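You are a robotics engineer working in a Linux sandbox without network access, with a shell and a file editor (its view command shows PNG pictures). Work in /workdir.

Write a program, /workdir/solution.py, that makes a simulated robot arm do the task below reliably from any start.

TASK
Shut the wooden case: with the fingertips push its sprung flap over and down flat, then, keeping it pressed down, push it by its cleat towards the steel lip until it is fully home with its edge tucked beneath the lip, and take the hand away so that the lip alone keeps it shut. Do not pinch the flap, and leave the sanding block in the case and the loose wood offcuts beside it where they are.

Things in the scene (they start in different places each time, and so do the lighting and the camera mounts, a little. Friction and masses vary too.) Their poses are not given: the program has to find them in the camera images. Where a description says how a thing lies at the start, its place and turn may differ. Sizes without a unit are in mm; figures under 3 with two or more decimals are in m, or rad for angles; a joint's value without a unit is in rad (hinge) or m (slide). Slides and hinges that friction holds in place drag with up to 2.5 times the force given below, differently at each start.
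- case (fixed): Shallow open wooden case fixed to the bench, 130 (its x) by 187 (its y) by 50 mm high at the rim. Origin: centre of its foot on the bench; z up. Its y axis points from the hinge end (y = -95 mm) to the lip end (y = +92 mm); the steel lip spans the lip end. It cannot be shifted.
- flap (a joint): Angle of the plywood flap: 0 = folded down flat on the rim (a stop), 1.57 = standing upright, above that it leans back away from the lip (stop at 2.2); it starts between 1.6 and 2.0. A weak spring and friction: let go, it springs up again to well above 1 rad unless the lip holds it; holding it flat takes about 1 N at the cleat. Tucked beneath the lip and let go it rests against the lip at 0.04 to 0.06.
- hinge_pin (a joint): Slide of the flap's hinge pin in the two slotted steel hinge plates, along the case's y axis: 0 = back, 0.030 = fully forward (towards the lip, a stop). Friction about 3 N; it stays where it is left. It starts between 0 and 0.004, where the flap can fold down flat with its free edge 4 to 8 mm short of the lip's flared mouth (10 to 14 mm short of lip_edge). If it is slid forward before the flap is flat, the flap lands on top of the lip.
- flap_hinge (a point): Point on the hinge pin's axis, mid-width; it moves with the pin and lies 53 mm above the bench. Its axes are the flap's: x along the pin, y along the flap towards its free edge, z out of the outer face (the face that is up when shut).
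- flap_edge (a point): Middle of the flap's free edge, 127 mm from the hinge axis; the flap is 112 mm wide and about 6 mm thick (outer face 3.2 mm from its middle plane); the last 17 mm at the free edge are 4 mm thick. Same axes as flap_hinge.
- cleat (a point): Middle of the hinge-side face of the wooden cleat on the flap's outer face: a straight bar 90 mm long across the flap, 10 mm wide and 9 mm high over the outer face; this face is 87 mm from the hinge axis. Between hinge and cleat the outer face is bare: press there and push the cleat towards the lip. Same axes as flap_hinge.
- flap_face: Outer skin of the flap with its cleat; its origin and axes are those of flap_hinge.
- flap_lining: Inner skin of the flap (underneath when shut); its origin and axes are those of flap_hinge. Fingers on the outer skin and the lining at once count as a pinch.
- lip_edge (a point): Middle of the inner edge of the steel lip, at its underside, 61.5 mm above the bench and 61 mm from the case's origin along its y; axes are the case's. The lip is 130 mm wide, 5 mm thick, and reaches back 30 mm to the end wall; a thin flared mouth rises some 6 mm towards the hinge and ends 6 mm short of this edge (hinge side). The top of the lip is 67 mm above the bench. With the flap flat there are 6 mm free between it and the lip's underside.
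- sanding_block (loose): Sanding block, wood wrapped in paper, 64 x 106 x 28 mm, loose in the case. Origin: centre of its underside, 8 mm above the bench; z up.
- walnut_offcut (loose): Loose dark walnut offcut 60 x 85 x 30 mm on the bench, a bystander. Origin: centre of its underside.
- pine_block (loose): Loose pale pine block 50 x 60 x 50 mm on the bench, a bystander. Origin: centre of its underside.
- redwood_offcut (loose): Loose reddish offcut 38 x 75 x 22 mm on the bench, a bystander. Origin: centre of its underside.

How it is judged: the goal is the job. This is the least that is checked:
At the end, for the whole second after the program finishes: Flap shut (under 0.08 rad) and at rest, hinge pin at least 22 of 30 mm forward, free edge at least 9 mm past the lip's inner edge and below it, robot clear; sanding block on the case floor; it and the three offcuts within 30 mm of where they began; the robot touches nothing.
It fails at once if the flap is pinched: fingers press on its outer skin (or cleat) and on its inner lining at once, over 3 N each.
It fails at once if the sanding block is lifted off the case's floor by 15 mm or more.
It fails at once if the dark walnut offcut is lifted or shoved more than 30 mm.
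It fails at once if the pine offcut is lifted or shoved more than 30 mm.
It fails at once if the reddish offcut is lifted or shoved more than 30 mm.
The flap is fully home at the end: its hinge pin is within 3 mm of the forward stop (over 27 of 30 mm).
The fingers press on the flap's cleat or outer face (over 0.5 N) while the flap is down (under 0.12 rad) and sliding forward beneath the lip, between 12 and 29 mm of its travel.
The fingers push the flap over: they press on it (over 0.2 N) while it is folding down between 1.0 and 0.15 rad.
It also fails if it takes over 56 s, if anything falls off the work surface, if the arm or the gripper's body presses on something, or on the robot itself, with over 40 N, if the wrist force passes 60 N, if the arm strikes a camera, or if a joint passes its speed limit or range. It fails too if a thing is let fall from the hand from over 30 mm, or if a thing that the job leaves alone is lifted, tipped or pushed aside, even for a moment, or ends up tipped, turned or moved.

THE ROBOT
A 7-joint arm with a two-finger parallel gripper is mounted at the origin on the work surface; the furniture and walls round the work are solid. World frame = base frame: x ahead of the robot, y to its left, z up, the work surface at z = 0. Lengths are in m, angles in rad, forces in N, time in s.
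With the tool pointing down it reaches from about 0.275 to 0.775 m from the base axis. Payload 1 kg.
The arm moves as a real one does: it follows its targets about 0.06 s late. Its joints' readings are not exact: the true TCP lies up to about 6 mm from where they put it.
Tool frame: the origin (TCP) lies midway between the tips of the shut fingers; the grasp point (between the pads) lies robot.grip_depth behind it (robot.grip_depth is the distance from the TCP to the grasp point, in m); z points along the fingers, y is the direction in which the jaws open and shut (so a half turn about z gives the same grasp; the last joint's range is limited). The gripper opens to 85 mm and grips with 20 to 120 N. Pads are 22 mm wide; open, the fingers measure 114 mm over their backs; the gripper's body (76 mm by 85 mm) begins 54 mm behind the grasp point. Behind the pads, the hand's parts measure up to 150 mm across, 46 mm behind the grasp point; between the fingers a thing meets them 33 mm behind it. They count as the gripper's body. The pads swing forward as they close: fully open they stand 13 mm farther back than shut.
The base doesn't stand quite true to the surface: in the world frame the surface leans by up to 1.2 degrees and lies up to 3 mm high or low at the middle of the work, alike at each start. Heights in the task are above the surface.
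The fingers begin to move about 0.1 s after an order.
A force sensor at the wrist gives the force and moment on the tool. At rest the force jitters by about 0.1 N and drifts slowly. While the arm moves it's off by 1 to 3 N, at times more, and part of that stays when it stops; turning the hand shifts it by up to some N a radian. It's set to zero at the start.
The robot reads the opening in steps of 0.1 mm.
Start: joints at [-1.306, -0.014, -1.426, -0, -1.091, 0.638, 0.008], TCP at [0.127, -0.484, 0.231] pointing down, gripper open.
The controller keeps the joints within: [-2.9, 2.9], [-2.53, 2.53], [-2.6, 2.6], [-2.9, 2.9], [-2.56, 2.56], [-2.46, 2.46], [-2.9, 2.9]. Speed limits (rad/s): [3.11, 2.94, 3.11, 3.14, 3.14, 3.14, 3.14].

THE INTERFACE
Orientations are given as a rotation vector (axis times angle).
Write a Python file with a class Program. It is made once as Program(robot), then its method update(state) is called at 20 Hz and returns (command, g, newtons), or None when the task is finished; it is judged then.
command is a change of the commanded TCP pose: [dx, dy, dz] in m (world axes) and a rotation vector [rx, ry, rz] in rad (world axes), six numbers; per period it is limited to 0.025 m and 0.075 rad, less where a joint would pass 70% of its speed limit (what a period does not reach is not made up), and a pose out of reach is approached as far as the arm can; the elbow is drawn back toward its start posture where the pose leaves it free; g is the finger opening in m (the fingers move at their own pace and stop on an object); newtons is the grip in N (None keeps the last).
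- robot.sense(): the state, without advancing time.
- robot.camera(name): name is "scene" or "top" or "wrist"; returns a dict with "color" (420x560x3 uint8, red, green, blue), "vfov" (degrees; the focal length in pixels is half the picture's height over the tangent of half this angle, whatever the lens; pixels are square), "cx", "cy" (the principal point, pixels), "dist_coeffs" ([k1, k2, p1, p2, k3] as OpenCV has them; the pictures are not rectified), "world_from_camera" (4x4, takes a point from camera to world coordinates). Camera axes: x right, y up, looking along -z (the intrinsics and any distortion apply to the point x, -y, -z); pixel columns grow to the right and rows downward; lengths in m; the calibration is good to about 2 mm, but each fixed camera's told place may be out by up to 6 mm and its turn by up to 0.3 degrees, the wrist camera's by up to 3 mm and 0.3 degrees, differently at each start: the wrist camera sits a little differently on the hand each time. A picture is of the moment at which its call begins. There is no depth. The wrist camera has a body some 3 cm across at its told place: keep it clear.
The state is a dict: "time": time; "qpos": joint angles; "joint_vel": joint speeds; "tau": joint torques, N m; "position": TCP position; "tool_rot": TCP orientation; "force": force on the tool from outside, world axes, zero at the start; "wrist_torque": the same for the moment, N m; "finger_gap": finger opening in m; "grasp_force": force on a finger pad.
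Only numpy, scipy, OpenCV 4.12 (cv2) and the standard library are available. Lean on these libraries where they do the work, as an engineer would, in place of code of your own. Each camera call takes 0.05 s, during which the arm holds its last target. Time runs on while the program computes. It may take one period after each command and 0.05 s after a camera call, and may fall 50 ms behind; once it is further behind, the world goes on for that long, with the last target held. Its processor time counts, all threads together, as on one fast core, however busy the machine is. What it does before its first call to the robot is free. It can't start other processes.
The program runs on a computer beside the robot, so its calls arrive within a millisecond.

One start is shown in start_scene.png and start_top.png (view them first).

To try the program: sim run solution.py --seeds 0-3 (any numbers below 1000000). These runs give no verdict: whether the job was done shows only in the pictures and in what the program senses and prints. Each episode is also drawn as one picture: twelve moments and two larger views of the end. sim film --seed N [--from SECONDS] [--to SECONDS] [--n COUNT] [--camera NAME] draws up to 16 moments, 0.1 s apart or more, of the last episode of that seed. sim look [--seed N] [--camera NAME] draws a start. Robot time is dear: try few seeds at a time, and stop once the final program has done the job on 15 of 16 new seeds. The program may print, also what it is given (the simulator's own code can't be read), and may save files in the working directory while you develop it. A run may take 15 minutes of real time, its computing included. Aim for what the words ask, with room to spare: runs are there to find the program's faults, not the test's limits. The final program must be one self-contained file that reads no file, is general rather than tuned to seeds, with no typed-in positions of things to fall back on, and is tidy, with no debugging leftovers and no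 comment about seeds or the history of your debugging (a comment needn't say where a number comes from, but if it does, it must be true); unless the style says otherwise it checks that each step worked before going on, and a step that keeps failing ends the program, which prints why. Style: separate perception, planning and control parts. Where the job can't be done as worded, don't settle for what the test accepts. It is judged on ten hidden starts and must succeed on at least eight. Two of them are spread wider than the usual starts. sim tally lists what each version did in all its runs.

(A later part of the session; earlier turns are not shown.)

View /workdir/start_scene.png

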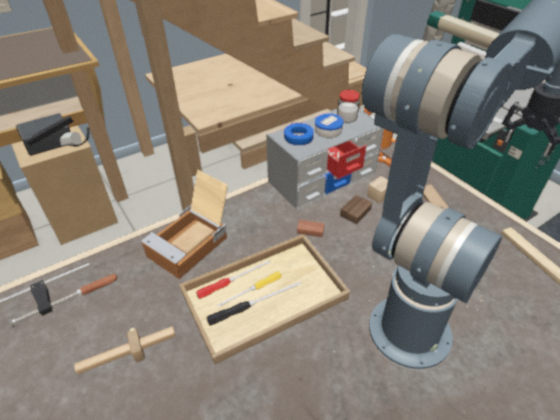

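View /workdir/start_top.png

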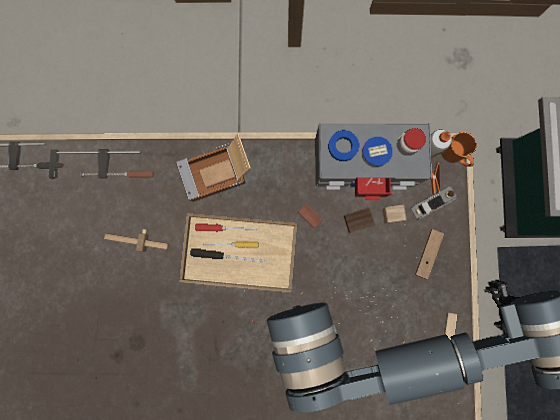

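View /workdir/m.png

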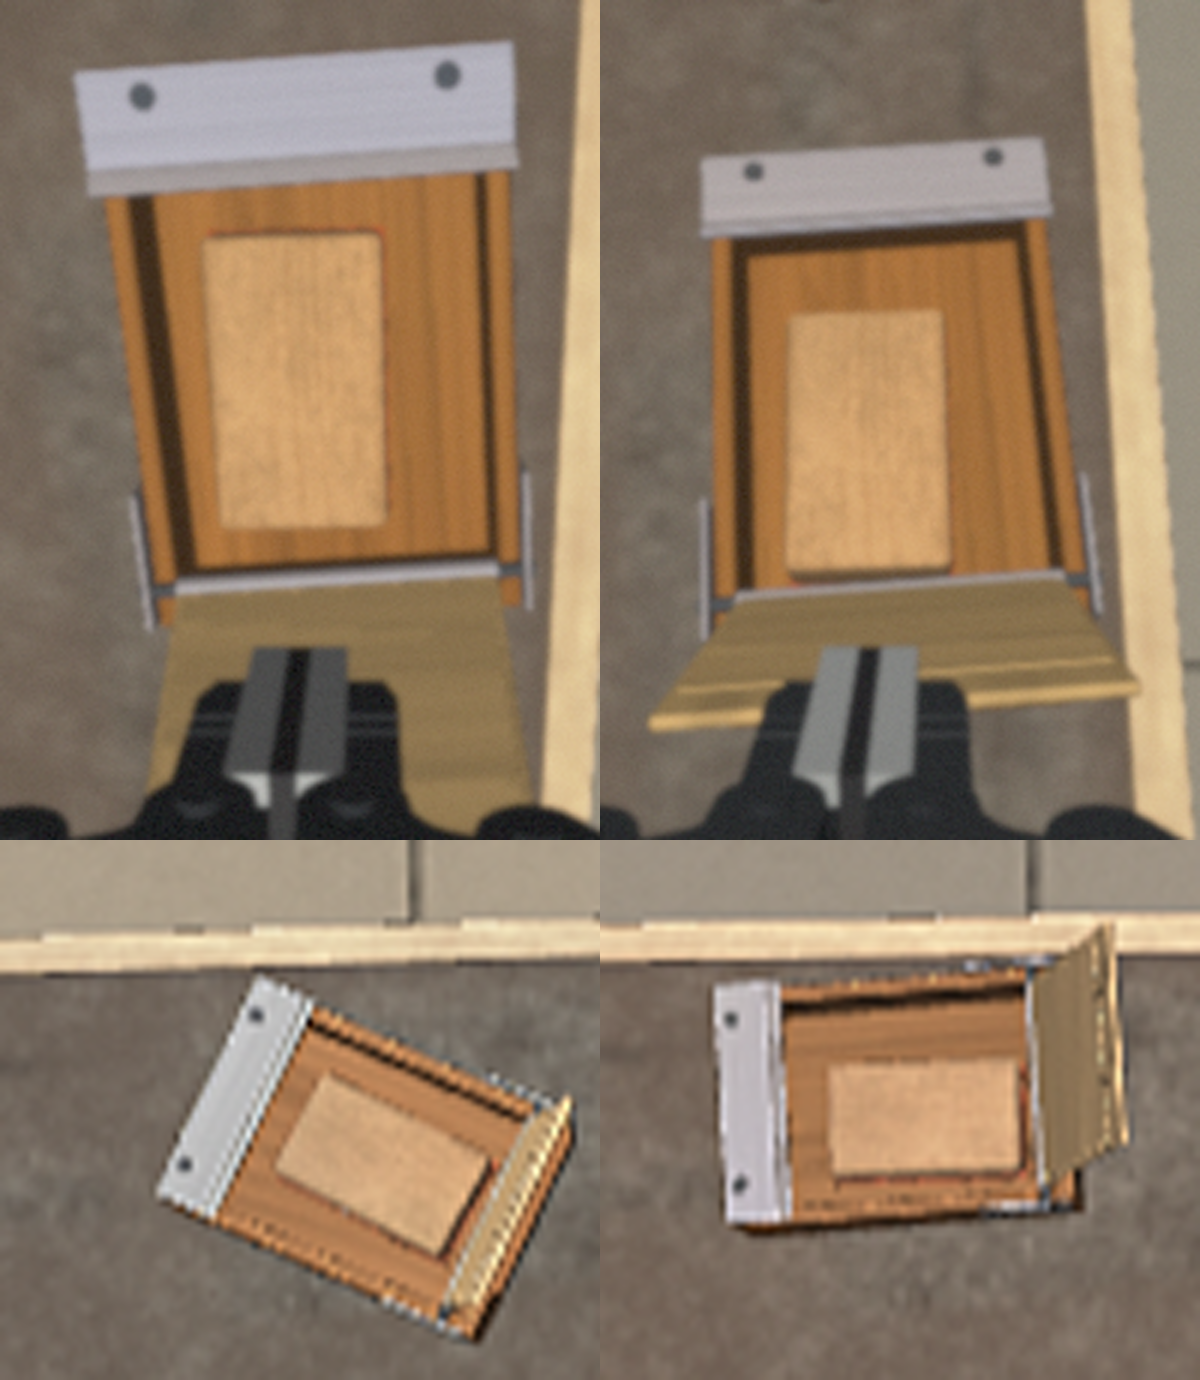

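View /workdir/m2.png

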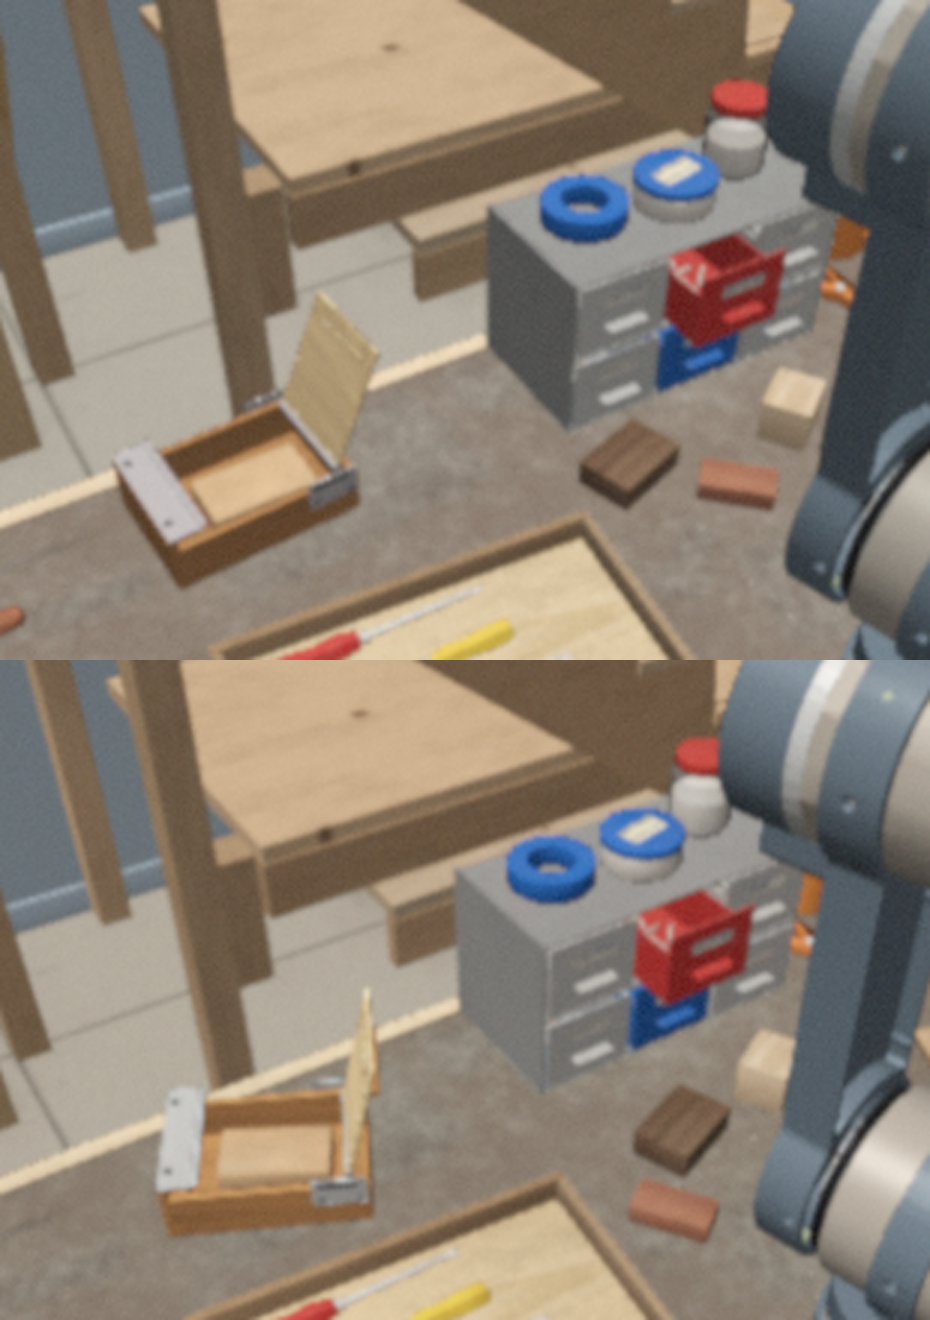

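```bash
cd /workdir; cat > part_perc.py <<'E'
"""Shut the wooden case: fold its flap down and slide it home beneath the lip.

Perception fits a model of the case to camera pictures, planning turns that
model into fingertip poses, and control follows them under force limits.
Lengths are in m, angles in rad, forces in N, times in s.
"""
from dataclasses import dataclass, replace

import cv2
import numpy as np
from scipy.ndimage import map_coordinates
from scipy.optimize import least_squares
from scipy.spatial.transform import Rotation

# The case, in its own frame (y from hinge to lip, z up from the bench).
CASE_HALF_WIDTH = 0.065
RIM_Z = 0.050
LIP_TOP_Z = 0.067
LIP_BACK_Y = 0.092
MOUTH_Y, MOUTH_Z = 0.055, 0.068
HINGE_Y, HINGE_Z = -0.080, 0.053        # with the pin fully back
PIN_TRAVEL = 0.030

# The flap, in its own frame (y from hinge to free edge, z out of the outer face).
FLAP_LENGTH = 0.127
FLAP_HALF_WIDTH = 0.056
FACE_Z = 0.0032
CLEAT_Y, CLEAT_WIDTH, CLEAT_HEIGHT = 0.087, 0.010, 0.009
CLEAT_HALF_LENGTH = 0.045


class StepFailed(Exception):
    """A step did not have the effect it should have had."""


@dataclass(frozen=True)
class Case:
    """Pose of the case in the world and the state of its flap."""
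    x: float
    y: float
    z: float
    yaw: float
    angle: float = 0.0
    pin: float = 0.0

    @property
    def rotation(self):
        return Rotation.from_euler("z", self.yaw)

    def to_world(self, points):
        return self.rotation.apply(points) + [self.x, self.y, self.z]

    def from_world(self, points):
        return self.rotation.inv().apply(np.asarray(points) - [self.x, self.y, self.z])

    def flap_to_world(self, points):
        turned = Rotation.from_euler("x", self.angle).apply(points)
        return self.to_world(turned + [0.0, HINGE_Y + self.pin, HINGE_Z])


# ---------------------------------------------------------------- perception

class View:
    """A picture together with its camera's calibration."""

    def __init__(self, shot):
        self.image = cv2.GaussianBlur(shot["color"].astype(np.float32), (0, 0), 0.7)
        focal = self.image.shape[0] / 2 / np.tan(np.radians(shot["vfov"]) / 2)
        self.matrix = np.array([[focal, 0, shot["cx"]], [0, focal, shot["cy"]], [0, 0, 1]])
        self.distortion = np.asarray(shot["dist_coeffs"], float)
        pose = np.diag([1.0, -1, -1, 1]) @ np.linalg.inv(shot["world_from_camera"])
        self.rvec, self.tvec = cv2.Rodrigues(pose[:3, :3])[0], pose[:3, 3].copy()
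        self.pose = pose

    def project(self, points):
        points = np.ascontiguousarray(points, float).reshape(-1, 3)
        return cv2.projectPoints(points, self.rvec, self.tvec, self.matrix, self.distortion)[0][:, 0]

    def colours(self, pixels):
        """Interpolated colours at an array of (column, row) positions."""
        pixels = pixels.astype(np.float32)
        return cv2.remap(self.image, pixels, None, cv2.INTER_LINEAR, borderMode=cv2.BORDER_REPLICATE)

    def plan(self, corner, size, cell, height):
        """The picture resampled on a level plane: columns along world x, rows along y."""
        plane_to_world = np.array([[cell, 0, corner[0]], [0, cell, corner[1]], [0, 0, height], [0, 0, 1]])
        rectified = cv2.undistort(self.image, self.matrix, self.distortion)
        return cv2.warpPerspective(rectified, self.matrix @ self.pose[:3] @ plane_to_world, size,
                                   flags=cv2.INTER_LINEAR | cv2.WARP_INVERSE_MAP,
                                   borderMode=cv2.BORDER_REPLICATE)


def appearance(image):
    """Two channels that tell steel, wood and bench apart under any lamp: brightness and warmth."""
    logs = np.log(image + 8.0)
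    return np.dstack([logs.mean(axis=2), 1.5 * (logs[..., 0] - logs[..., 2])]).astype(np.float32)


def case_template(yaw, cell):
    """Expected look from above of the lip end of the case, and the mask of its valid cells."""
    steel, wood, bench = (180, 178, 182), (170, 110, 58), (108, 96, 86)
    half = int(0.13 / cell)
    u, v = np.meshgrid(*[np.arange(-half, half + 1) * cell] * 2)
    x, y = u * np.cos(yaw) + v * np.sin(yaw), v * np.cos(yaw) - u * np.sin(yaw)
    inside = (abs(x) < CASE_HALF_WIDTH) & (y < LIP_BACK_Y)
    picture = np.where(inside[..., None], np.where((y > MOUTH_Y)[..., None], steel, wood), bench)
    mask = (abs(x) < CASE_HALF_WIDTH + 0.015) & (y > -0.04) & (y < LIP_BACK_Y + 0.015)
    return appearance(picture), mask.astype(np.float32)


def match_case(view, centre, reach, yaws, cell):
    """Best template match within `reach` of `centre`: the case and its correlation."""
    half = int((reach + 0.13) / cell)
    corner = np.asarray(centre) - half * cell
    plan = appearance(view.plan(corner, (2 * half + 1,) * 2, cell, LIP_TOP_Z))
    best, best_score = None, -1.0
    for yaw in yaws:
        template, mask = case_template(yaw, cell)
        scores = cv2.matchTemplate(plan, template, cv2.TM_CCOEFF_NORMED, mask=mask)
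        scores[~(abs(scores) <= 1)] = -1
        _, score, _, where = cv2.minMaxLoc(scores)
        if score > best_score:
            x, y = corner + (np.array(where) + len(mask) // 2) * cell
            best, best_score = Case(x, y, 0.0, yaw), score
    return best, best_score


def sample_edges(segments):
    """Points along straight edges, and the same points moved a little along them."""
    share = np.linspace(0.08, 0.92, 16)[:, None]
    points = [a + (share + shift) * (b - a) for shift in (0, 0.02) for a, b in np.array(segments, float)]
    return np.vstack(points)


def across(half_length, y, z):
    return [(-half_length, y, z), (half_length, y, z)]


def both_sides(x, y0, y1, z):
    return [[(side * x, y0, z), (side * x, y1, z)] for side in (-1, 1)]


BODY_EDGES = sample_edges([across(CASE_HALF_WIDTH, LIP_BACK_Y, LIP_TOP_Z),
                           across(CASE_HALF_WIDTH, MOUTH_Y, MOUTH_Z),
                           *both_sides(CASE_HALF_WIDTH, MOUTH_Y + 0.006, LIP_BACK_Y, LIP_TOP_Z),
                           *both_sides(CASE_HALF_WIDTH, -0.030, MOUTH_Y - 0.005, RIM_Z)])
FLAP_EDGES = sample_edges([across(FLAP_HALF_WIDTH, FLAP_LENGTH, 0.0),
                           *both_sides(FLAP_HALF_WIDTH, 0.015, FLAP_LENGTH, -FACE_Z)])


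def edge_profiles(view, edges, offsets):
    """Pixels and normals of projected edge samples, and the colour step at offsets along each normal."""
    pixels, ahead = np.split(view.project(edges), 2)
    normals = (ahead - pixels)[:, ::-1] * [1, -1]
    normals /= np.linalg.norm(normals, axis=1, keepdims=True)
    line = pixels[:, None] + offsets[None, :, None] * normals[:, None]
    step = view.colours(line + normals[:, None]) - view.colours(line - normals[:, None])
    return pixels, normals, np.linalg.norm(step, axis=2)


def fit_edges(view, case, names, edges_of):
    """Refine the named fields so that the model's edges lie on the picture's.

    Returns the case and the share of edge samples that found a matching edge.
    """
    def updated(values):
        return replace(case, **dict(zip(names, values)))

    values = [getattr(case, name) for name in names]
    for window in (5.0, 3.0, 2.0):
        offsets = np.arange(-window, window + 0.1, 0.25)
        pixels, normals, steps = edge_profiles(view, edges_of(updated(values)), offsets)
        found = pixels + offsets[steps.argmax(axis=1), None] * normals
        seen = steps.max(axis=1) > 10

        def misfit(trial):
            model = view.project(edges_of(updated(trial))[:len(found)])
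            return ((model - found) * normals).sum(axis=1) * seen

        values = least_squares(misfit, values, loss="cauchy", f_scale=0.7, x_scale=0.001, max_nfev=15).x
    return updated(values), np.mean(seen & (abs(misfit(values)) < 1.3))


def scan_edges(view, candidates, edges_of):
    """The candidate whose edges lie on the clearest colour steps."""
    def score(case):
        return np.sqrt(edge_profiles(view, edges_of(case), np.zeros(1))[2]).mean()
    return max(candidates, key=score)
E
cat > t1.py <<'E'
from part_perc import *
import pickle,glob,time
D=[pickle.load(open(f,'rb')) for f in sorted(glob.glob('data/p_*'))]
out=[]
for d in D:
    t=time.process_time()
    v=View(d['top']); c,s=match_case(v,(0.3,0.0),0.6,np.radians(np.arange(0,360,10)),0.006); print(c,s,time.process_time()-t)
    row=[]
    for k in ('w0','w1','w2'):
        t=time.process_time()
        v=View(d[k]); c2,s=match_case(v,(c.x,c.y),0.03,c.yaw+np.radians(np.arange(-12,13,2)),0.002)
        c3,q=fit_edges(v,c2,('x','y','z','yaw'),lambda c:c.to_world(BODY_EDGES))
        fe=lambda c:c.flap_to_world(FLAP_EDGES)
        c4=scan_edges(v,[replace(c3,angle=a,pin=.002) for a in np.arange(1.2,2.22,.01)],fe)
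        c4,q2=fit_edges(v,c4,('angle',),fe)
        print(k,np.round(list(vars(c2).values()),4),s,np.round(list(vars(c4).values()),4),q,q2,time.process_time()-t)
        im=cv2.resize(d[k]['color'],None,fx=2,fy=2,interpolation=cv2.INTER_CUBIC)
        for p in v.project(np.vstack([c4.to_world(BODY_EDGES),fe(c4)])): cv2.circle(im,(round(p[0]*2+.5),round(p[1]*2+.5)),1,(0,255,0),-1)
        row.append(im[80:760,160:740])
    out.append(np.hstack(row))
cv2.imwrite('m.png',np.vstack(out)[...,::-1])
# cabinet corner
v=View(D[0]['scene'])
f=least_squares(lambda p:np.r_[v.project([p[0],p[1],0])[0]-[110+570/3,70+428/3],v.project(p)[0]-[110+580/3,70+290/3]],[.5,0,.1]);print(f.x,f.fun)
E
python3 t1.py
```

View /workdir/m.png

```text
Case(x=np.float64(0.558), y=np.float64(0.29400000000000004), z=0.0, yaw=np.float64(0.0), angle=0.0, pin=0.0) 0.7867434620857239 3.3459835449999997
w0 [0.562  0.296  0.     0.0698 0.     0.    ] 0.8636883497238159 [ 0.5619  0.2958 -0.004   0.0641  1.1969  0.002 ] 1.0 0.3333333333333333 0.9719629660000004
w1 [0.562  0.296  0.     0.0698 0.     0.    ] 0.8125690817832947 [ 0.5626  0.2957 -0.0032  0.0651  1.2167  0.002 ] 1.0 0.22916666666666666 0.9697595329999995
w2 [0.558  0.296  0.     0.0698 0.     0.    ] 0.844822108745575 [ 5.5920e-01  2.9990e-01 -4.4000e-03  7.1000e-02  2.0194e+00  2.0000e-03] 1.0 0.5833333333333334 0.9042852860000004
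Case(x=np.float64(0.54), y=np.float64(0.258), z=0.0, yaw=np.float64(5.759586531581287), angle=0.0, pin=0.0) 0.8613121509552002 3.2691034970000006
w0 [0.532  0.25   0.     5.8294 0.     0.    ] 0.8372192978858948 [ 5.3230e-01  2.4950e-01 -4.9000e-03  5.8316e+00  1.7978e+00  2.0000e-03] 1.0 0.4583333333333333 0.9197982089999996
w1 [0.528  0.252  0.     5.8294 0.     0.    ] 0.4809095859527588 [ 5.3280e-01  2.4920e-01 -4.1000e-03  5.8327e+00  1.2446e+00  2.0000e-03] 0.9479166666666666 0.25 0.8968465959999996
w2 [0.534  0.25   0.     5.8643 0.     0.    ] 0.8383075594902039 [ 5.3040e-01  2.5460e-01 -6.7000e-03  5.8366e+00  1.8208e+00  2.0000e-03] 0.9479166666666666 0.6458333333333334 0.902463612
[ 0.49854916 -0.03316529  0.17599874] [ 0.65322262  0.02949362 -0.59440071 -0.0269981 ]
```

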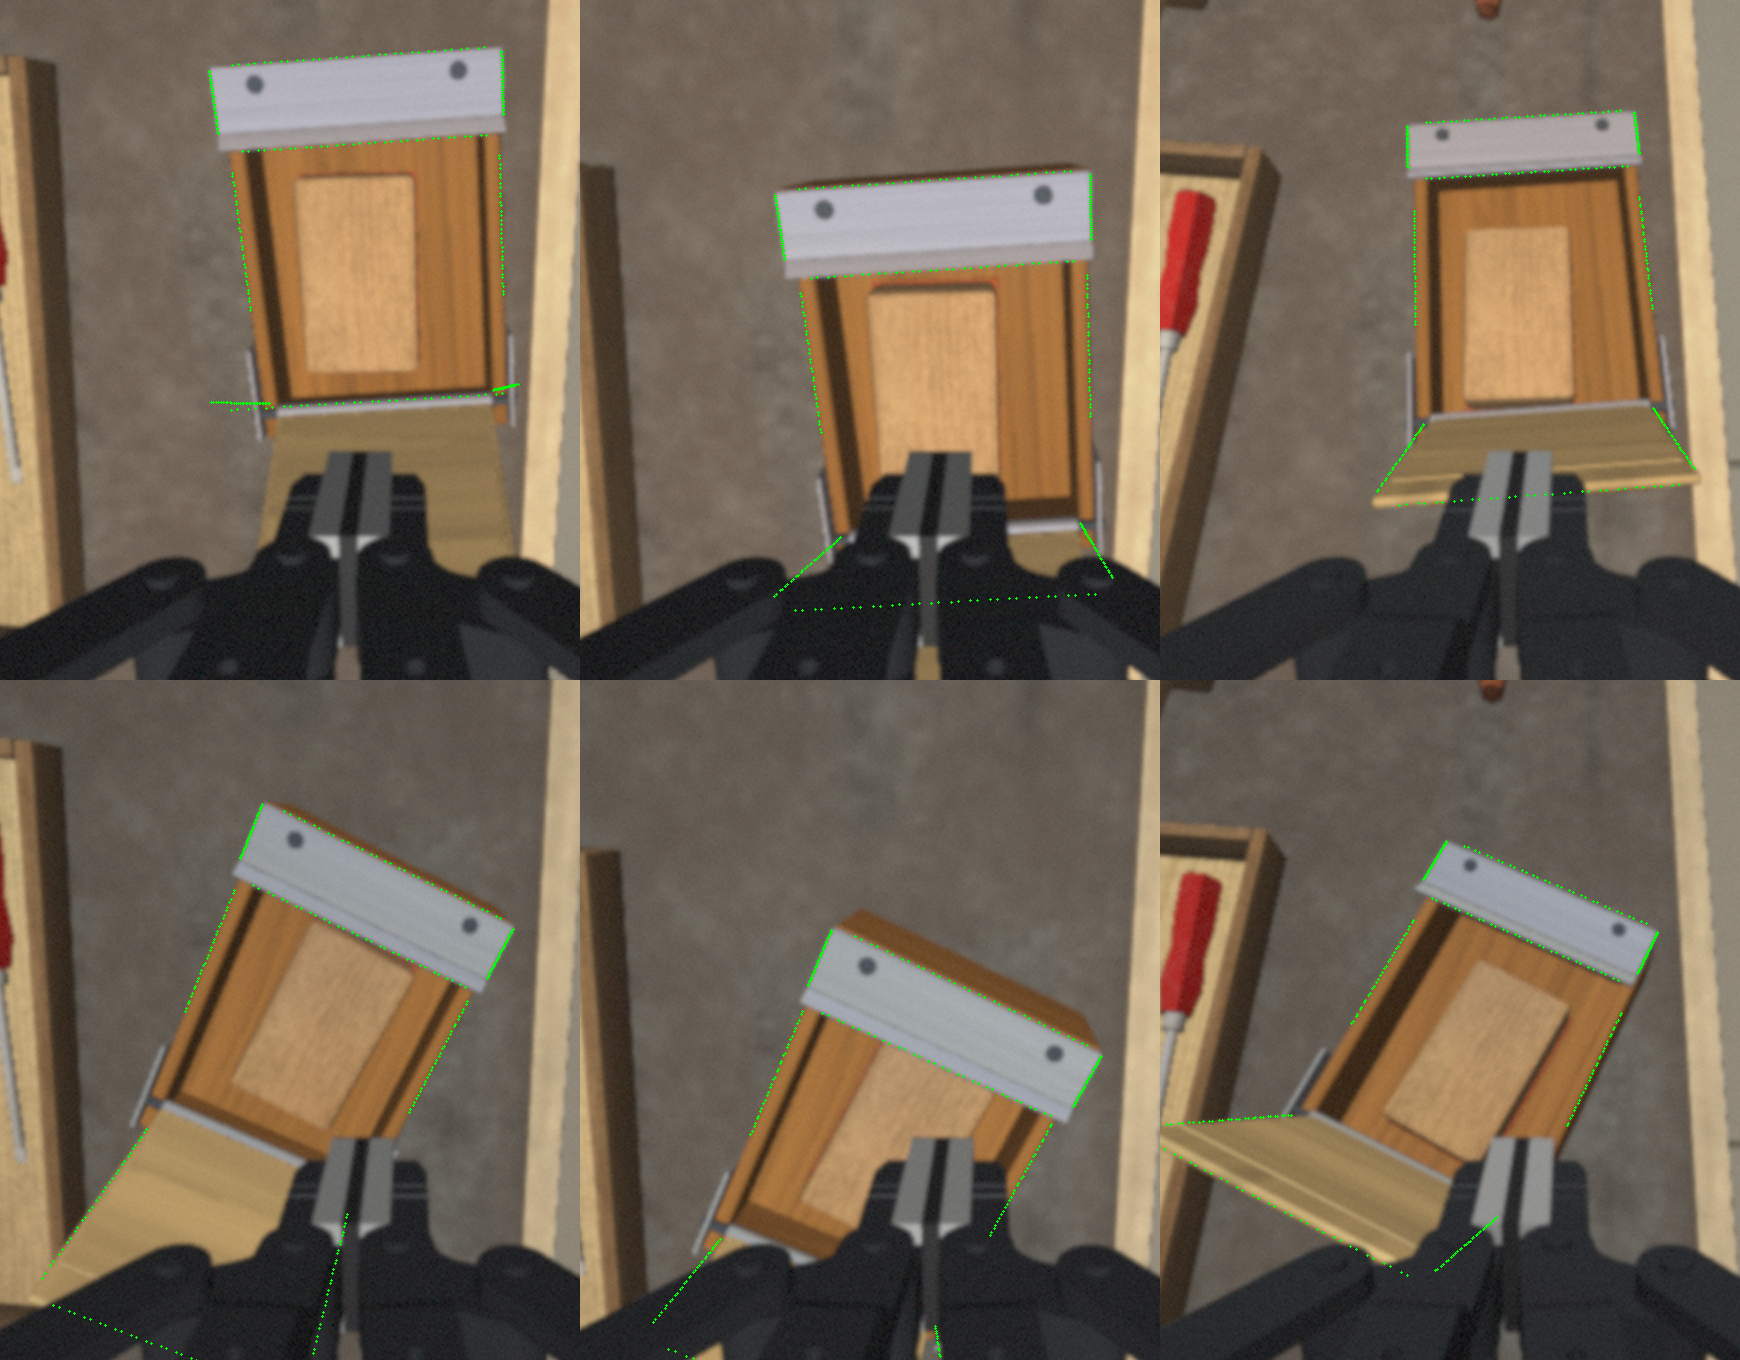

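```bash
cd /workdir; cat > part_rest.py <<'E'


def body_edges(case):
    return case.to_world(BODY_EDGES)


def flap_edges(case):
    return case.flap_to_world(FLAP_EDGES)


def find_case(view):
    """Rough pose of the case, anywhere within the arm's reach, from an overhead picture."""
    case, score = match_case(view, (0.35, 0.0), 0.55, np.radians(np.arange(0, 360, 12)), 0.010)
    if score < 0.5:
        raise StepFailed(f"no case in the overhead picture (match {score:.2f})")
    return match_case(view, (case.x, case.y), 0.02, case.yaw + np.radians(np.arange(-12, 13, 3)), 0.004)[0]


def measure_open_case(view, rough):
    """Exact pose of the case and angle of its raised flap from a close picture."""
    case, _ = match_case(view, (rough.x, rough.y), 0.03, rough.yaw + np.radians(np.arange(-9, 10, 3)), 0.003)
    case, share = fit_edges(view, case, ("x", "y", "z", "yaw"), body_edges)
    if share < 0.6 or abs(case.z) > 0.025:
        raise StepFailed(f"the case's outline does not fit the picture ({share:.0%} of it found)")
    case = scan_edges(view, [replace(case, angle=a, pin=0.002) for a in np.arange(1.3, 2.21, 0.01)], flap_edges)
    case, share = fit_edges(view, case, ("angle",), flap_edges)
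    if share < 0.4:
        raise StepFailed(f"the flap's outline does not fit the picture ({share:.0%} of it found)")
    return case


# ------------------------------------------------------------------ planning

PAD_HALF_WIDTH = 0.011
PUSH_RADIUS = 0.070         # where the fingertips meet the flap: on the bare face, short of the cleat
STANDOFF_ANGLE = 0.26       # the sweep begins this far behind the flap
LANDING_ANGLE = 0.25        # below this the hand is upright and feels its way down
MAX_TILT = 0.6
TRAVEL_HEIGHT = 0.33


@dataclass(frozen=True)
class Pose:
    position: np.ndarray
    rotation: Rotation

    def shifted(self, offset):
        return Pose(self.position + offset, self.rotation)


def hand_rotation(heading, tilt=0.0):
    """Fingers down, camera side facing `heading`, fingertips swung that way by `tilt`."""
    return Rotation.from_euler("ZYX", [heading, -tilt, np.pi])


def lip_heading(case):
    return case.yaw + np.pi / 2


def look_pose(case):
    """From here the wrist camera sees the lip, and the raised flap between the open fingers."""
    return Pose(case.to_world([0.0, -0.050, 0.275]), hand_rotation(lip_heading(case)))


def straight_path(start, goal):
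    turn = (goal.rotation * start.rotation.inv()).as_rotvec()
    return lambda s: Pose(start.position + s * (goal.position - start.position),
                          Rotation.from_rotvec(s * turn) * start.rotation)


def swing_path(start, goal):
    """A path round the base, high above the bench, for a hand that points down."""
    def polar(pose):
        x, y, z = pose.position
        azimuth = np.arctan2(y, x)
        facing = Rotation.from_euler("z", -azimuth).apply(pose.rotation.apply([1, 0, 0]))
        return np.array([np.hypot(x, y), azimuth, z, np.arctan2(facing[1], facing[0])])

    a, b = polar(start), polar(goal)

    def path(s):
        radius, azimuth, z, twist = a + s * (b - a)
        radius = a[0] + s ** 3 * (b[0] - a[0])
        z += (TRAVEL_HEIGHT - z) * np.sin(np.pi / 2 * min(1.0, 5 * s, 4 * (1 - s)))
        return Pose(np.array([radius * np.cos(azimuth), radius * np.sin(azimuth), z]),
                    hand_rotation(azimuth + twist))
    return path


def push_pose(case, angle):
    """The fingertips' leading edge on the outer face of the flap, were it at `angle`.

    The hand leans back further than the raised flap, so that only the pads meet it,
    and comes upright as the flap goes down.
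    """
    full_tilt = np.clip(case.angle - np.pi / 2 + 0.35, 0.2, MAX_TILT)
    rotation = hand_rotation(lip_heading(case), np.interp(angle, [LANDING_ANGLE, case.angle], [0, full_tilt]))
    contact = replace(case, angle=angle).flap_to_world([0.0, PUSH_RADIUS, FACE_Z])
    return Pose(contact - rotation.apply([PAD_HALF_WIDTH, 0, 0]), rotation)


def fold_path(case):
    first = case.angle + STANDOFF_ANGLE
    return lambda s: push_pose(case, first + s * (LANDING_ANGLE - first))


def withdrawn(pose, distance):
    return pose.shifted(pose.rotation.apply([0, 0, -distance]))


def pin_pushed_to(case, position):
    """Travel of the hinge pin if fingertips at `position` lie against the cleat of the flat flap."""
    return case.from_world(position)[1] + PAD_HALF_WIDTH - CLEAT_Y - HINGE_Y


def height_over_flat_flap(case, position):
    return case.from_world(position)[2] - HINGE_Z - FACE_Z


# ------------------------------------------------------------------- control

PERIOD = 0.05
OPEN, SHUT = 0.085, 0.0
BUMP_FORCE = 12.0           # more than this where no firm contact is due stops a move
PRESS_FORCE = 4.0           # holds the flap on the rim
HOME_FORCE = 18.0           # well over the drag of the pin: the forward stop is reached


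class Arm:
    """Motion primitives: generators that yield one command per period."""

    def __init__(self, state):
        self.state = state
        self.target = self.pose
        self.gap = OPEN

    @property
    def pose(self):
        return Pose(np.array(self.state["position"]), Rotation.from_rotvec(self.state["tool_rot"]))

    @property
    def force(self):
        return np.array(self.state["force"])

    def step(self, pose):
        turn = (pose.rotation * self.target.rotation.inv()).as_rotvec()
        command = np.r_[pose.position - self.target.position, turn]
        self.target = pose
        yield command, self.gap, 20.0

    def rest(self, seconds):
        """Hold still; returns the mean force over the later half of the time."""
        forces = []
        for _ in range(round(seconds / PERIOD)):
            yield from self.step(self.target)
            forces.append(self.force)
        return np.mean(forces[len(forces) // 2:], axis=0)

    def follow(self, path, seconds, limit=BUMP_FORCE):
        """Run along path(0..1) with a smooth start and stop, unless something is in the way."""
        before = self.force
        for s in np.linspace(0, 1, round(seconds / PERIOD) + 1)[1:]:
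            yield from self.step(path(s * s * (3 - 2 * s)))
            if np.linalg.norm(self.force - before) > limit:
                raise StepFailed("the hand met something in its way")

    def move(self, goal, speed=0.15, limit=BUMP_FORCE):
        distance = np.linalg.norm(goal.position - self.target.position)
        turn = (goal.rotation * self.target.rotation.inv()).magnitude()
        yield from self.follow(straight_path(self.target, goal), max(0.4, distance / speed, turn / 0.6), limit)

    def settle(self):
        """In free space: make up any motion that the controller dropped on the way."""
        for _ in range(3):
            yield from self.rest(0.3)
            goal, pose = self.target, self.pose
            if (np.linalg.norm(goal.position - pose.position) < 0.003
                    and (goal.rotation * pose.rotation.inv()).magnitude() < 0.02):
                return
            self.target = pose
            yield from self.move(goal)
        raise StepFailed("the arm cannot reach the pose it needs")


def press_flat(arm, case):
    """Lower the flap until it lies on the rim; returns the force reading from before it landed."""
    unloaded = yield from arm.rest(0.3)
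    for angle in np.arange(LANDING_ANGLE, -0.15, -0.006 * PERIOD / PUSH_RADIUS):
        yield from arm.step(push_pose(case, angle))
        if (arm.force - unloaded)[2] > PRESS_FORCE:
            break
    else:
        raise StepFailed("the fingers did not feel the flap land")
    height = height_over_flat_flap(case, arm.pose.position)
    if height > 0.007:
        raise StepFailed(f"the flap stopped {height * 1000:.0f} mm above the rim")
    return unloaded


def slide_home(arm, case, unloaded):
    """Keep the flap pressed down and push its cleat towards the lip until the pin meets its stop."""
    forward = case.rotation.apply([0, 1, 0])
    while True:
        force = arm.force - unloaded
        pin = pin_pushed_to(case, arm.pose.position)
        if -force @ forward > HOME_FORCE:
            break
        if pin > PIN_TRAVEL + 0.012:
            raise StepFailed("the fingers did not feel the pin's forward stop")
        speed = 0.012 if pin < PIN_TRAVEL - 0.008 else 0.006
        rise = np.clip(0.0004 * (force[2] - PRESS_FORCE), -0.002, 0.004)
        yield from arm.step(arm.target.shifted((speed * forward + [0, 0, rise]) * PERIOD))
    if pin < PIN_TRAVEL - 0.008:
        raise StepFailed(f"the flap jammed after about {pin * 1000:.0f} mm")


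class Program:
    def __init__(self, robot):
        cv2.setNumThreads(1)
        self.robot = robot
        self.arm = Arm(robot.sense())
        self.commands = self.run()

    def update(self, state):
        self.arm.state = state
        return next(self.commands, None)

    def view(self, name):
        return View(self.robot.camera(name))

    def run(self):
        try:
            yield from self.job()
        except StepFailed as failure:
            print(f"Stopped: {failure}.")

    def job(self):
        arm = self.arm
        case = find_case(self.view("top"))
        yield from arm.follow(swing_path(arm.target, look_pose(case)), 4.0)
        yield from arm.settle()
        case = measure_open_case(self.view("wrist"), case)
        print(case)
        arm.gap = SHUT
        fold = fold_path(case)
        yield from arm.move(withdrawn(fold(0), 0.11))
        yield from arm.settle()
        yield from arm.move(fold(0), 0.1)
        yield from arm.follow(fold, 4.5)
        unloaded = yield from press_flat(arm, case)
        print('h',height_over_flat_flap(case, arm.pose.position))
        yield from slide_home(arm, case, unloaded)
        print('pin',pin_pushed_to(case, arm.pose.position))
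        self.view("wrist")
        yield from arm.move(arm.target.shifted(case.rotation.apply([0, -0.002, 0.002])), limit=40)
        yield from arm.move(withdrawn(arm.target, 0.03), 0.05)
        arm.gap = OPEN
        yield from arm.move(Pose(case.to_world([0,-0.06,0.19]),arm.target.rotation))
        yield from arm.settle()
        self.view("wrist")
E
cat > devtail.py <<'E'


import pickle as _pk, time as _tm
_P=Program
class _Rob:
    def __init__(s,r): s.r=r; s.shots=[]; s.grip_depth=r.grip_depth
    def sense(s): return s.r.sense()
    def camera(s,n):
        d=s.r.camera(n); s.shots.append((n,s.r.sense()['time'],d)); return d
class Program(_P):
    def __init__(s,r):
        s.rr=_Rob(r); s.log=[]; super().__init__(s.rr)
    def update(s,st):
        o=super().update(st)
        s.log.append((st,s.arm.target.position.copy()))
        if o is None:
            f='data/r_%d.pkl'%_tm.time_ns(); print(f)
            _pk.dump(dict(log=s.log,shots=s.rr.shots),open(f,'wb'))
        return o
E
cat part_perc.py part_rest.py > solution.py; cat solution.py devtail.py > dev.py
cat > t2.py <<'E'
from solution import *
import pickle,glob,time
cv2.setNumThreads(1)
for f in sorted(glob.glob('data/p_*')):
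    d=pickle.load(open(f,'rb'));t=time.process_time(); c=find_case(View(d['top']));print(c,time.process_time()-t)
    t=time.process_time();print(measure_open_case(View(d['w2']),c),time.process_time()-t)
E
OPENBLAS_NUM_THREADS=1 python3 t2.py; sim run dev.py --seeds 3
```

```text
Case(x=np.float64(0.5599999999999999), y=np.float64(0.29399999999999993), z=0.0, yaw=np.float64(0.0), angle=0.0, pin=0.0) 1.7013852369999998
Case(x=np.float64(0.5591579670915283), y=np.float64(0.2998725470710446), z=np.float64(-0.00440293781649422), yaw=np.float64(0.07116085867757266), angle=np.float64(2.019476823059678), pin=0.002) 0.3832647330000003
Case(x=np.float64(0.5399999999999999), y=np.float64(0.26), z=0.0, yaw=np.float64(5.811946409141117), angle=0.0, pin=0.0) 1.6688133180000002
Case(x=np.float64(0.5304213210551301), y=np.float64(0.2545893773906897), z=np.float64(-0.006773437849784412), yaw=np.float64(5.837236151794198), angle=np.float64(1.8212517491192777), pin=0.002) 0.3746704139999997
seed 3: ran (23.34 s, 1.29 s of it while the program computed)
  peaks (forces smoothed over 0.04 s; joint_speed as a share of its limit): {'wrist_N': 22.53, 'joint_speed': 0.29}
  printed:
    Case(x=np.float64(0.5616198607411421), y=np.float64(0.2962538538662167), z=np.float64(-0.0050277997989774436), yaw=np.float64(0.06456496051749216), angle=np.float64(2.039363814125227), pin=0.002)
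    h 0.003281171837053906
    pin 0.03140459414892875
    Stopped: the hand met something in its way.
    data/r_1799219895856349659.pkl
seed 3 drawn, picture: /workdir/pics/film_5_3.png
1 run
```

```bash
cd /workdir; cat > pl.py <<'E'
import pickle,sys,glob,numpy as np
from solution import *
f=sys.argv[1] if len(sys.argv)>1 and sys.argv[1]!='-' else sorted(glob.glob('data/r_*'))[-1]
d=pickle.load(open(f,'rb'))
c=find_case(View(d['shots'][0][2])); c=measure_open_case(View(d['shots'][1][2]),c)
np.set_printoptions(precision=1,suppress=True,linewidth=150)
t0=float(sys.argv[2]); n=int(sys.argv[3])
for st,tg in d['log'][::n]:
    if st['time']>t0: print('%.2f'%st['time'],c.from_world(st['position'])*1000,(c.from_world(tg)-c.from_world(st['position']))*1000,c.rotation.inv().apply(st['force']))
E
python3 pl.py - 8 3; sim film --seed 3 --from 9 --to 23.3 --n 16 --camera scene
```

View /workdir/pics/film_5_3.png

```text
8.14 [  -0.6 -139.1  101.6] [ 0.6  2.7 -4.1] [-1.5 -1.  -1.2]
8.29 [  -0.5 -136.    96.8] [0.5 0.  0.2] [-1.4 -0.8 -0.9]
8.44 [  -0.3 -136.    96.8] [0.3 0.9 1. ] [-1.2 -1.1 -0.6]
8.59 [  -0.3 -135.7   96.8] [0.3 1.9 2.3] [-1.1 -1.1 -0.9]
8.74 [  -0.5 -133.9   96.8] [0.5 2.2 4. ] [-1.4 -0.6 -0.8]
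8.89 [  -1.3 -131.1   98.8] [1.3 2.1 4.1] [-1.2 -1.2 -1. ]
9.04 [  -1.1 -128.1  102.5] [1.1 2.5 2.8] [-1.4 -0.6 -1. ]
9.19 [  -0.2 -124.7  106.2] [0.2 3.1 1.5] [-1.5 -1.3 -0.6]
9.34 [   0.3 -119.5  109.5] [-0.3  2.3  0.9] [-2.4 -2.  -0.7]
9.49 [  -0.1 -114.8  112.3] [0.1 2.7 0.5] [-0.7 -1.8 -0.7]
9.64 [  -0.8 -109.5  114.9] [0.8 3.1 0.1] [-1.1 -1.2 -0.9]
9.79 [  -0.9 -104.2  116.5] [0.9 3.9 0.2] [-1.8 -1.5 -0.5]
9.94 [ -0.5 -98.3 117.9] [0.5 4.4 0.1] [-1.6 -2.2  0.2]
10.09 [ -0.2 -91.8 118.9] [ 0.2  4.7 -0.4] [-1.3 -1.7 -0.6]
10.24 [ -0.  -85.1 119.3] [ 0.   4.9 -0.9] [-0.8 -2.7 -0.5]
10.39 [  0.  -78.2 119.1] [-0.   4.9 -1.5] [-1.2 -1.3 -1.5]
10.54 [  0.4 -71.4 119.5] [-0.4  4.9 -3.5] [-1.4 -1.9 -0.7]
10.69 [  1.4 -64.4 119.9] [-1.4  4.5 -6. ] [-2.1 -2.3 -0.5]
10.84 [  1.8 -57.7 116. ] [-1.8  4.  -5. ] [-1.4 -1.2  0.3]
10.99 [  1.3 -51.9 111.4] [-1.3  3.8 -3.7] [-0.4 -1.9  0.8]
11.14 [  0.8 -46.5 107.4] [-0.8  3.5 -3.5] [-0.4 -1.9  0. ]
11.29 [  0.5 -41.6 103.4] [-0.5  3.2 -3.5] [-1.  -1.5  0.2]
11.44 [  0.3 -37.4  99.2] [-0.3  2.8 -3.5] [-0.7 -1.2  0.3]
11.59 [  0.2 -33.7  95. ] [-0.2  2.4 -3.4] [-0.4 -1.8  0.5]
11.74 [  0.1 -30.6  90.9] [-0.1  2.1 -3.2] [ 0.2 -1.1  0. ]
11.89 [  0.1 -28.2  86.9] [-0.1  1.8 -3. ] [ 0.5 -1.7  0.3]
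12.04 [  0.  -26.2  83.3] [-0.   1.5 -2.7] [-0.4 -2.   0.3]
12.19 [ -0.  -24.8  80.2] [ 0.   1.2 -2.3] [-0.2 -2.4  0.9]
12.34 [ -0.  -23.7  77.6] [ 0.   1.  -1.9] [-0.4 -2.6  0.6]
12.49 [ -0.1 -22.9  75.6] [ 0.1  0.7 -1.4] [-0.1 -2.2  0.3]
12.64 [ -0.1 -22.5  74.4] [ 0.1  0.5 -0.9] [-0.  -2.7  0.2]
12.79 [ -0.1 -22.4  74. ] [ 0.1  0.4 -0.5] [-0.7 -2.6  0.7]
12.94 [ -0.1 -22.4  74. ] [ 0.1  0.4 -0.5] [-0.6 -2.5  0.5]
13.09 [ -0.1 -22.4  74. ] [ 0.1  0.5 -0.8] [-0.7 -2.6  0.5]
13.24 [  0.  -22.3  73.9] [-0.   0.7 -1.7] [-1.3 -2.9  0.5]
13.39 [ -0.  -22.1  73.1] [ 0.   0.7 -1.7] [-0.6 -2.7  0. ]
13.54 [ -0.1 -21.8  72.3] [ 0.1  0.6 -1.8] [-0.7 -2.4  0.3]
13.69 [  0.  -21.5  71.7] [-0.   0.5 -2. ] [-1.4 -2.7  0.7]
13.84 [  0.3 -21.1  71. ] [-0.3  0.3 -2.2] [-2.3 -2.5  0.7]
13.99 [  0.8 -20.6  70.4] [-0.8  0.  -2.5] [-2.6 -2.1  1. ]
14.14 [  1.  -20.3  69.4] [-1.  -0.  -2.3] [-2.8 -0.9  1. ]
14.29 [  0.8 -20.1  67.9] [-0.8 -0.1 -1.8] [-1.3  0.2  0.8]
14.44 [  0.7 -20.   66.9] [-0.7  0.  -1.6] [-0.9  0.1  1. ]
14.59 [  0.6 -20.1  65.8] [-0.6  0.2 -1.5] [-1.   0.3  1.2]
14.74 [  0.4 -20.1  64.8] [-0.4  0.3 -1.4] [-0.8  0.5  1.1]
14.89 [  0.3 -20.   63.9] [-0.3  0.4 -1.3] [-0.3 -0.1  1.2]
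15.04 [  0.1 -19.9  62.9] [-0.1  0.5 -1.2] [-0.5 -1.   1. ]
15.19 [  0.1 -19.8  62. ] [-0.1  0.5 -1.2] [ 0.6 -1.1  1.1]
15.34 [  0.1 -19.7  61.1] [-0.1  0.5 -1.2] [ 0.2 -1.3  1.4]
15.49 [ -0.  -19.7  60.2] [ 0.   0.5 -1.2] [ 0.3 -1.6  0.8]
15.64 [  0.  -19.6  59.5] [-0.   1.1 -1.1] [ 0.2 -2.2  4.6]
15.79 [ -0.  -19.2  59. ] [ 0.   2.5 -0.4] [ 1.  -5.4  9.6]
15.94 [ -0.1 -17.6  58.6] [0.1 2.7 0.5] [ 1.7 -5.6 14.5]
16.09 [ -0.1 -15.9  58.7] [0.1 2.7 1. ] [ 0.6 -5.6 12.1]
16.24 [ -0.  -14.   58.8] [0.  2.7 1.3] [ 1.  -5.4 12.2]
16.39 [ -0.1 -12.3  59. ] [0.1 2.7 1.5] [ 1.2 -5.7 10.2]
16.54 [ -0.1 -10.5  59.1] [0.1 2.8 1.7] [ 1.6 -5.5  8.8]
16.69 [-0.1 -8.7 59.2] [0.1 2.8 1.8] [ 1.7 -5.7  7.7]
16.84 [-0.1 -7.  59.2] [0.1 2.8 1.9] [ 2.6 -5.1  6.9]
16.99 [-0.2 -5.2 59.3] [0.2 2.8 2. ] [ 2.7 -5.3  6.9]
17.14 [-0.2 -3.4 59.4] [0.2 2.9 2.1] [ 3.1 -4.9  6. ]
17.29 [-0.2 -1.6 59.4] [0.2 2.9 2.1] [ 3.2 -5.4  5.8]
17.44 [-0.2  0.2 59.4] [0.2 2.9 2.2] [ 2.6 -5.2  5.8]
17.59 [-0.2  2.  59.5] [0.2 2.9 2.2] [ 3.3 -5.2  5.3]
17.74 [-0.2  3.8 59.5] [0.2 2.9 2.2] [ 3.2 -5.1  5.4]
17.89 [-0.2  5.6 59.5] [0.2 2.9 2.2] [ 3.2 -5.2  5.1]
18.04 [-0.2  7.3 59.5] [0.2 2.9 2.3] [ 3.  -5.9  5. ]
18.19 [-0.2  9.1 59.6] [0.2 2.9 2.3] [ 3.6 -6.1  5. ]
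18.34 [-0.9 10.5 59.5] [0.9 3.4 2.5] [ 2.3 -7.   6.2]
18.49 [-1.3 11.7 59.4] [1.3 4.  2.6] [ 1.4 -8.1  6.2]
18.64 [-1.7 13.3 59.4] [1.7 4.2 2.7] [ 0.5 -7.9  6. ]
18.79 [-2.  15.  59.4] [2.  4.3 2.8] [ 0.  -7.7  5.9]
18.94 [-2.1 16.7 59.4] [2.1 4.3 2.9] [-0.2 -7.9  6.2]
19.09 [-2.3 18.5 59.4] [2.3 4.1 3. ] [-0.8 -7.7  5.4]
19.24 [-2.4 19.8 59.4] [2.4 3.6 3.1] [-1.1 -7.7  5.9]
19.39 [-2.4 20.6 59.4] [2.4 3.7 3.1] [-1.1 -7.5  5.3]
19.54 [-2.4 21.6 59.4] [2.4 3.7 3.1] [-0.9 -7.1  4.9]
19.69 [-2.5 22.5 59.4] [2.5 3.7 3.2] [-0.8 -6.8  5. ]
19.84 [-2.5 23.4 59.4] [2.5 3.7 3.2] [-0.8 -6.5  4.9]
19.99 [-2.5 24.3 59.4] [2.5 3.7 3.2] [-1.  -6.   4.9]
20.14 [-2.5 25.2 59.4] [2.5 3.6 3.2] [-1.5 -6.3  4.1]
20.29 [-2.5 26.1 59.4] [2.5 3.6 3.2] [-1.7 -6.4  4.2]
20.44 [-2.5 27.  59.4] [2.5 3.7 3.2] [-1.6 -6.2  4.2]
20.59 [-2.6 27.2 59.3] [2.6 4.4 3.3] [ -0.2 -10.3   4.6]
20.74 [-2.7 27.2 59.2] [2.7 5.3 3.4] [ -0.6 -12.9   5. ]
20.89 [-2.7 27.3 59.2] [2.7 6.1 3.5] [  0.2 -15.3   5.1]
21.04 [-2.7 27.3 59.1] [2.7 6.9 3.6] [  0.6 -17.4   5.1]
21.19 [-2.8 27.4 59. ] [2.8 7.8 3.7] [  1.  -19.7   5.3]
21.39 [-2.8 27.4 59. ] [2.8 7.1 4.4] [  1.1 -21.3   5.7]
21.54 [-2.8 27.4 59. ] [2.8 6.1 5.5] [  0.9 -20.9   5.6]
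21.69 [-2.8 27.4 59. ] [2.8 5.8 6.4] [  1.2 -20.5   5.7]
21.84 [-3.  27.3 59.2] [ 3.   5.8 13.4] [  2.  -17.4   4.3]
21.99 [-3.8 26.8 64.4] [ 3.8  6.4 19.1] [  4.9 -22.2  -5.1]
picture: /workdir/pics/part_0_3.png
```

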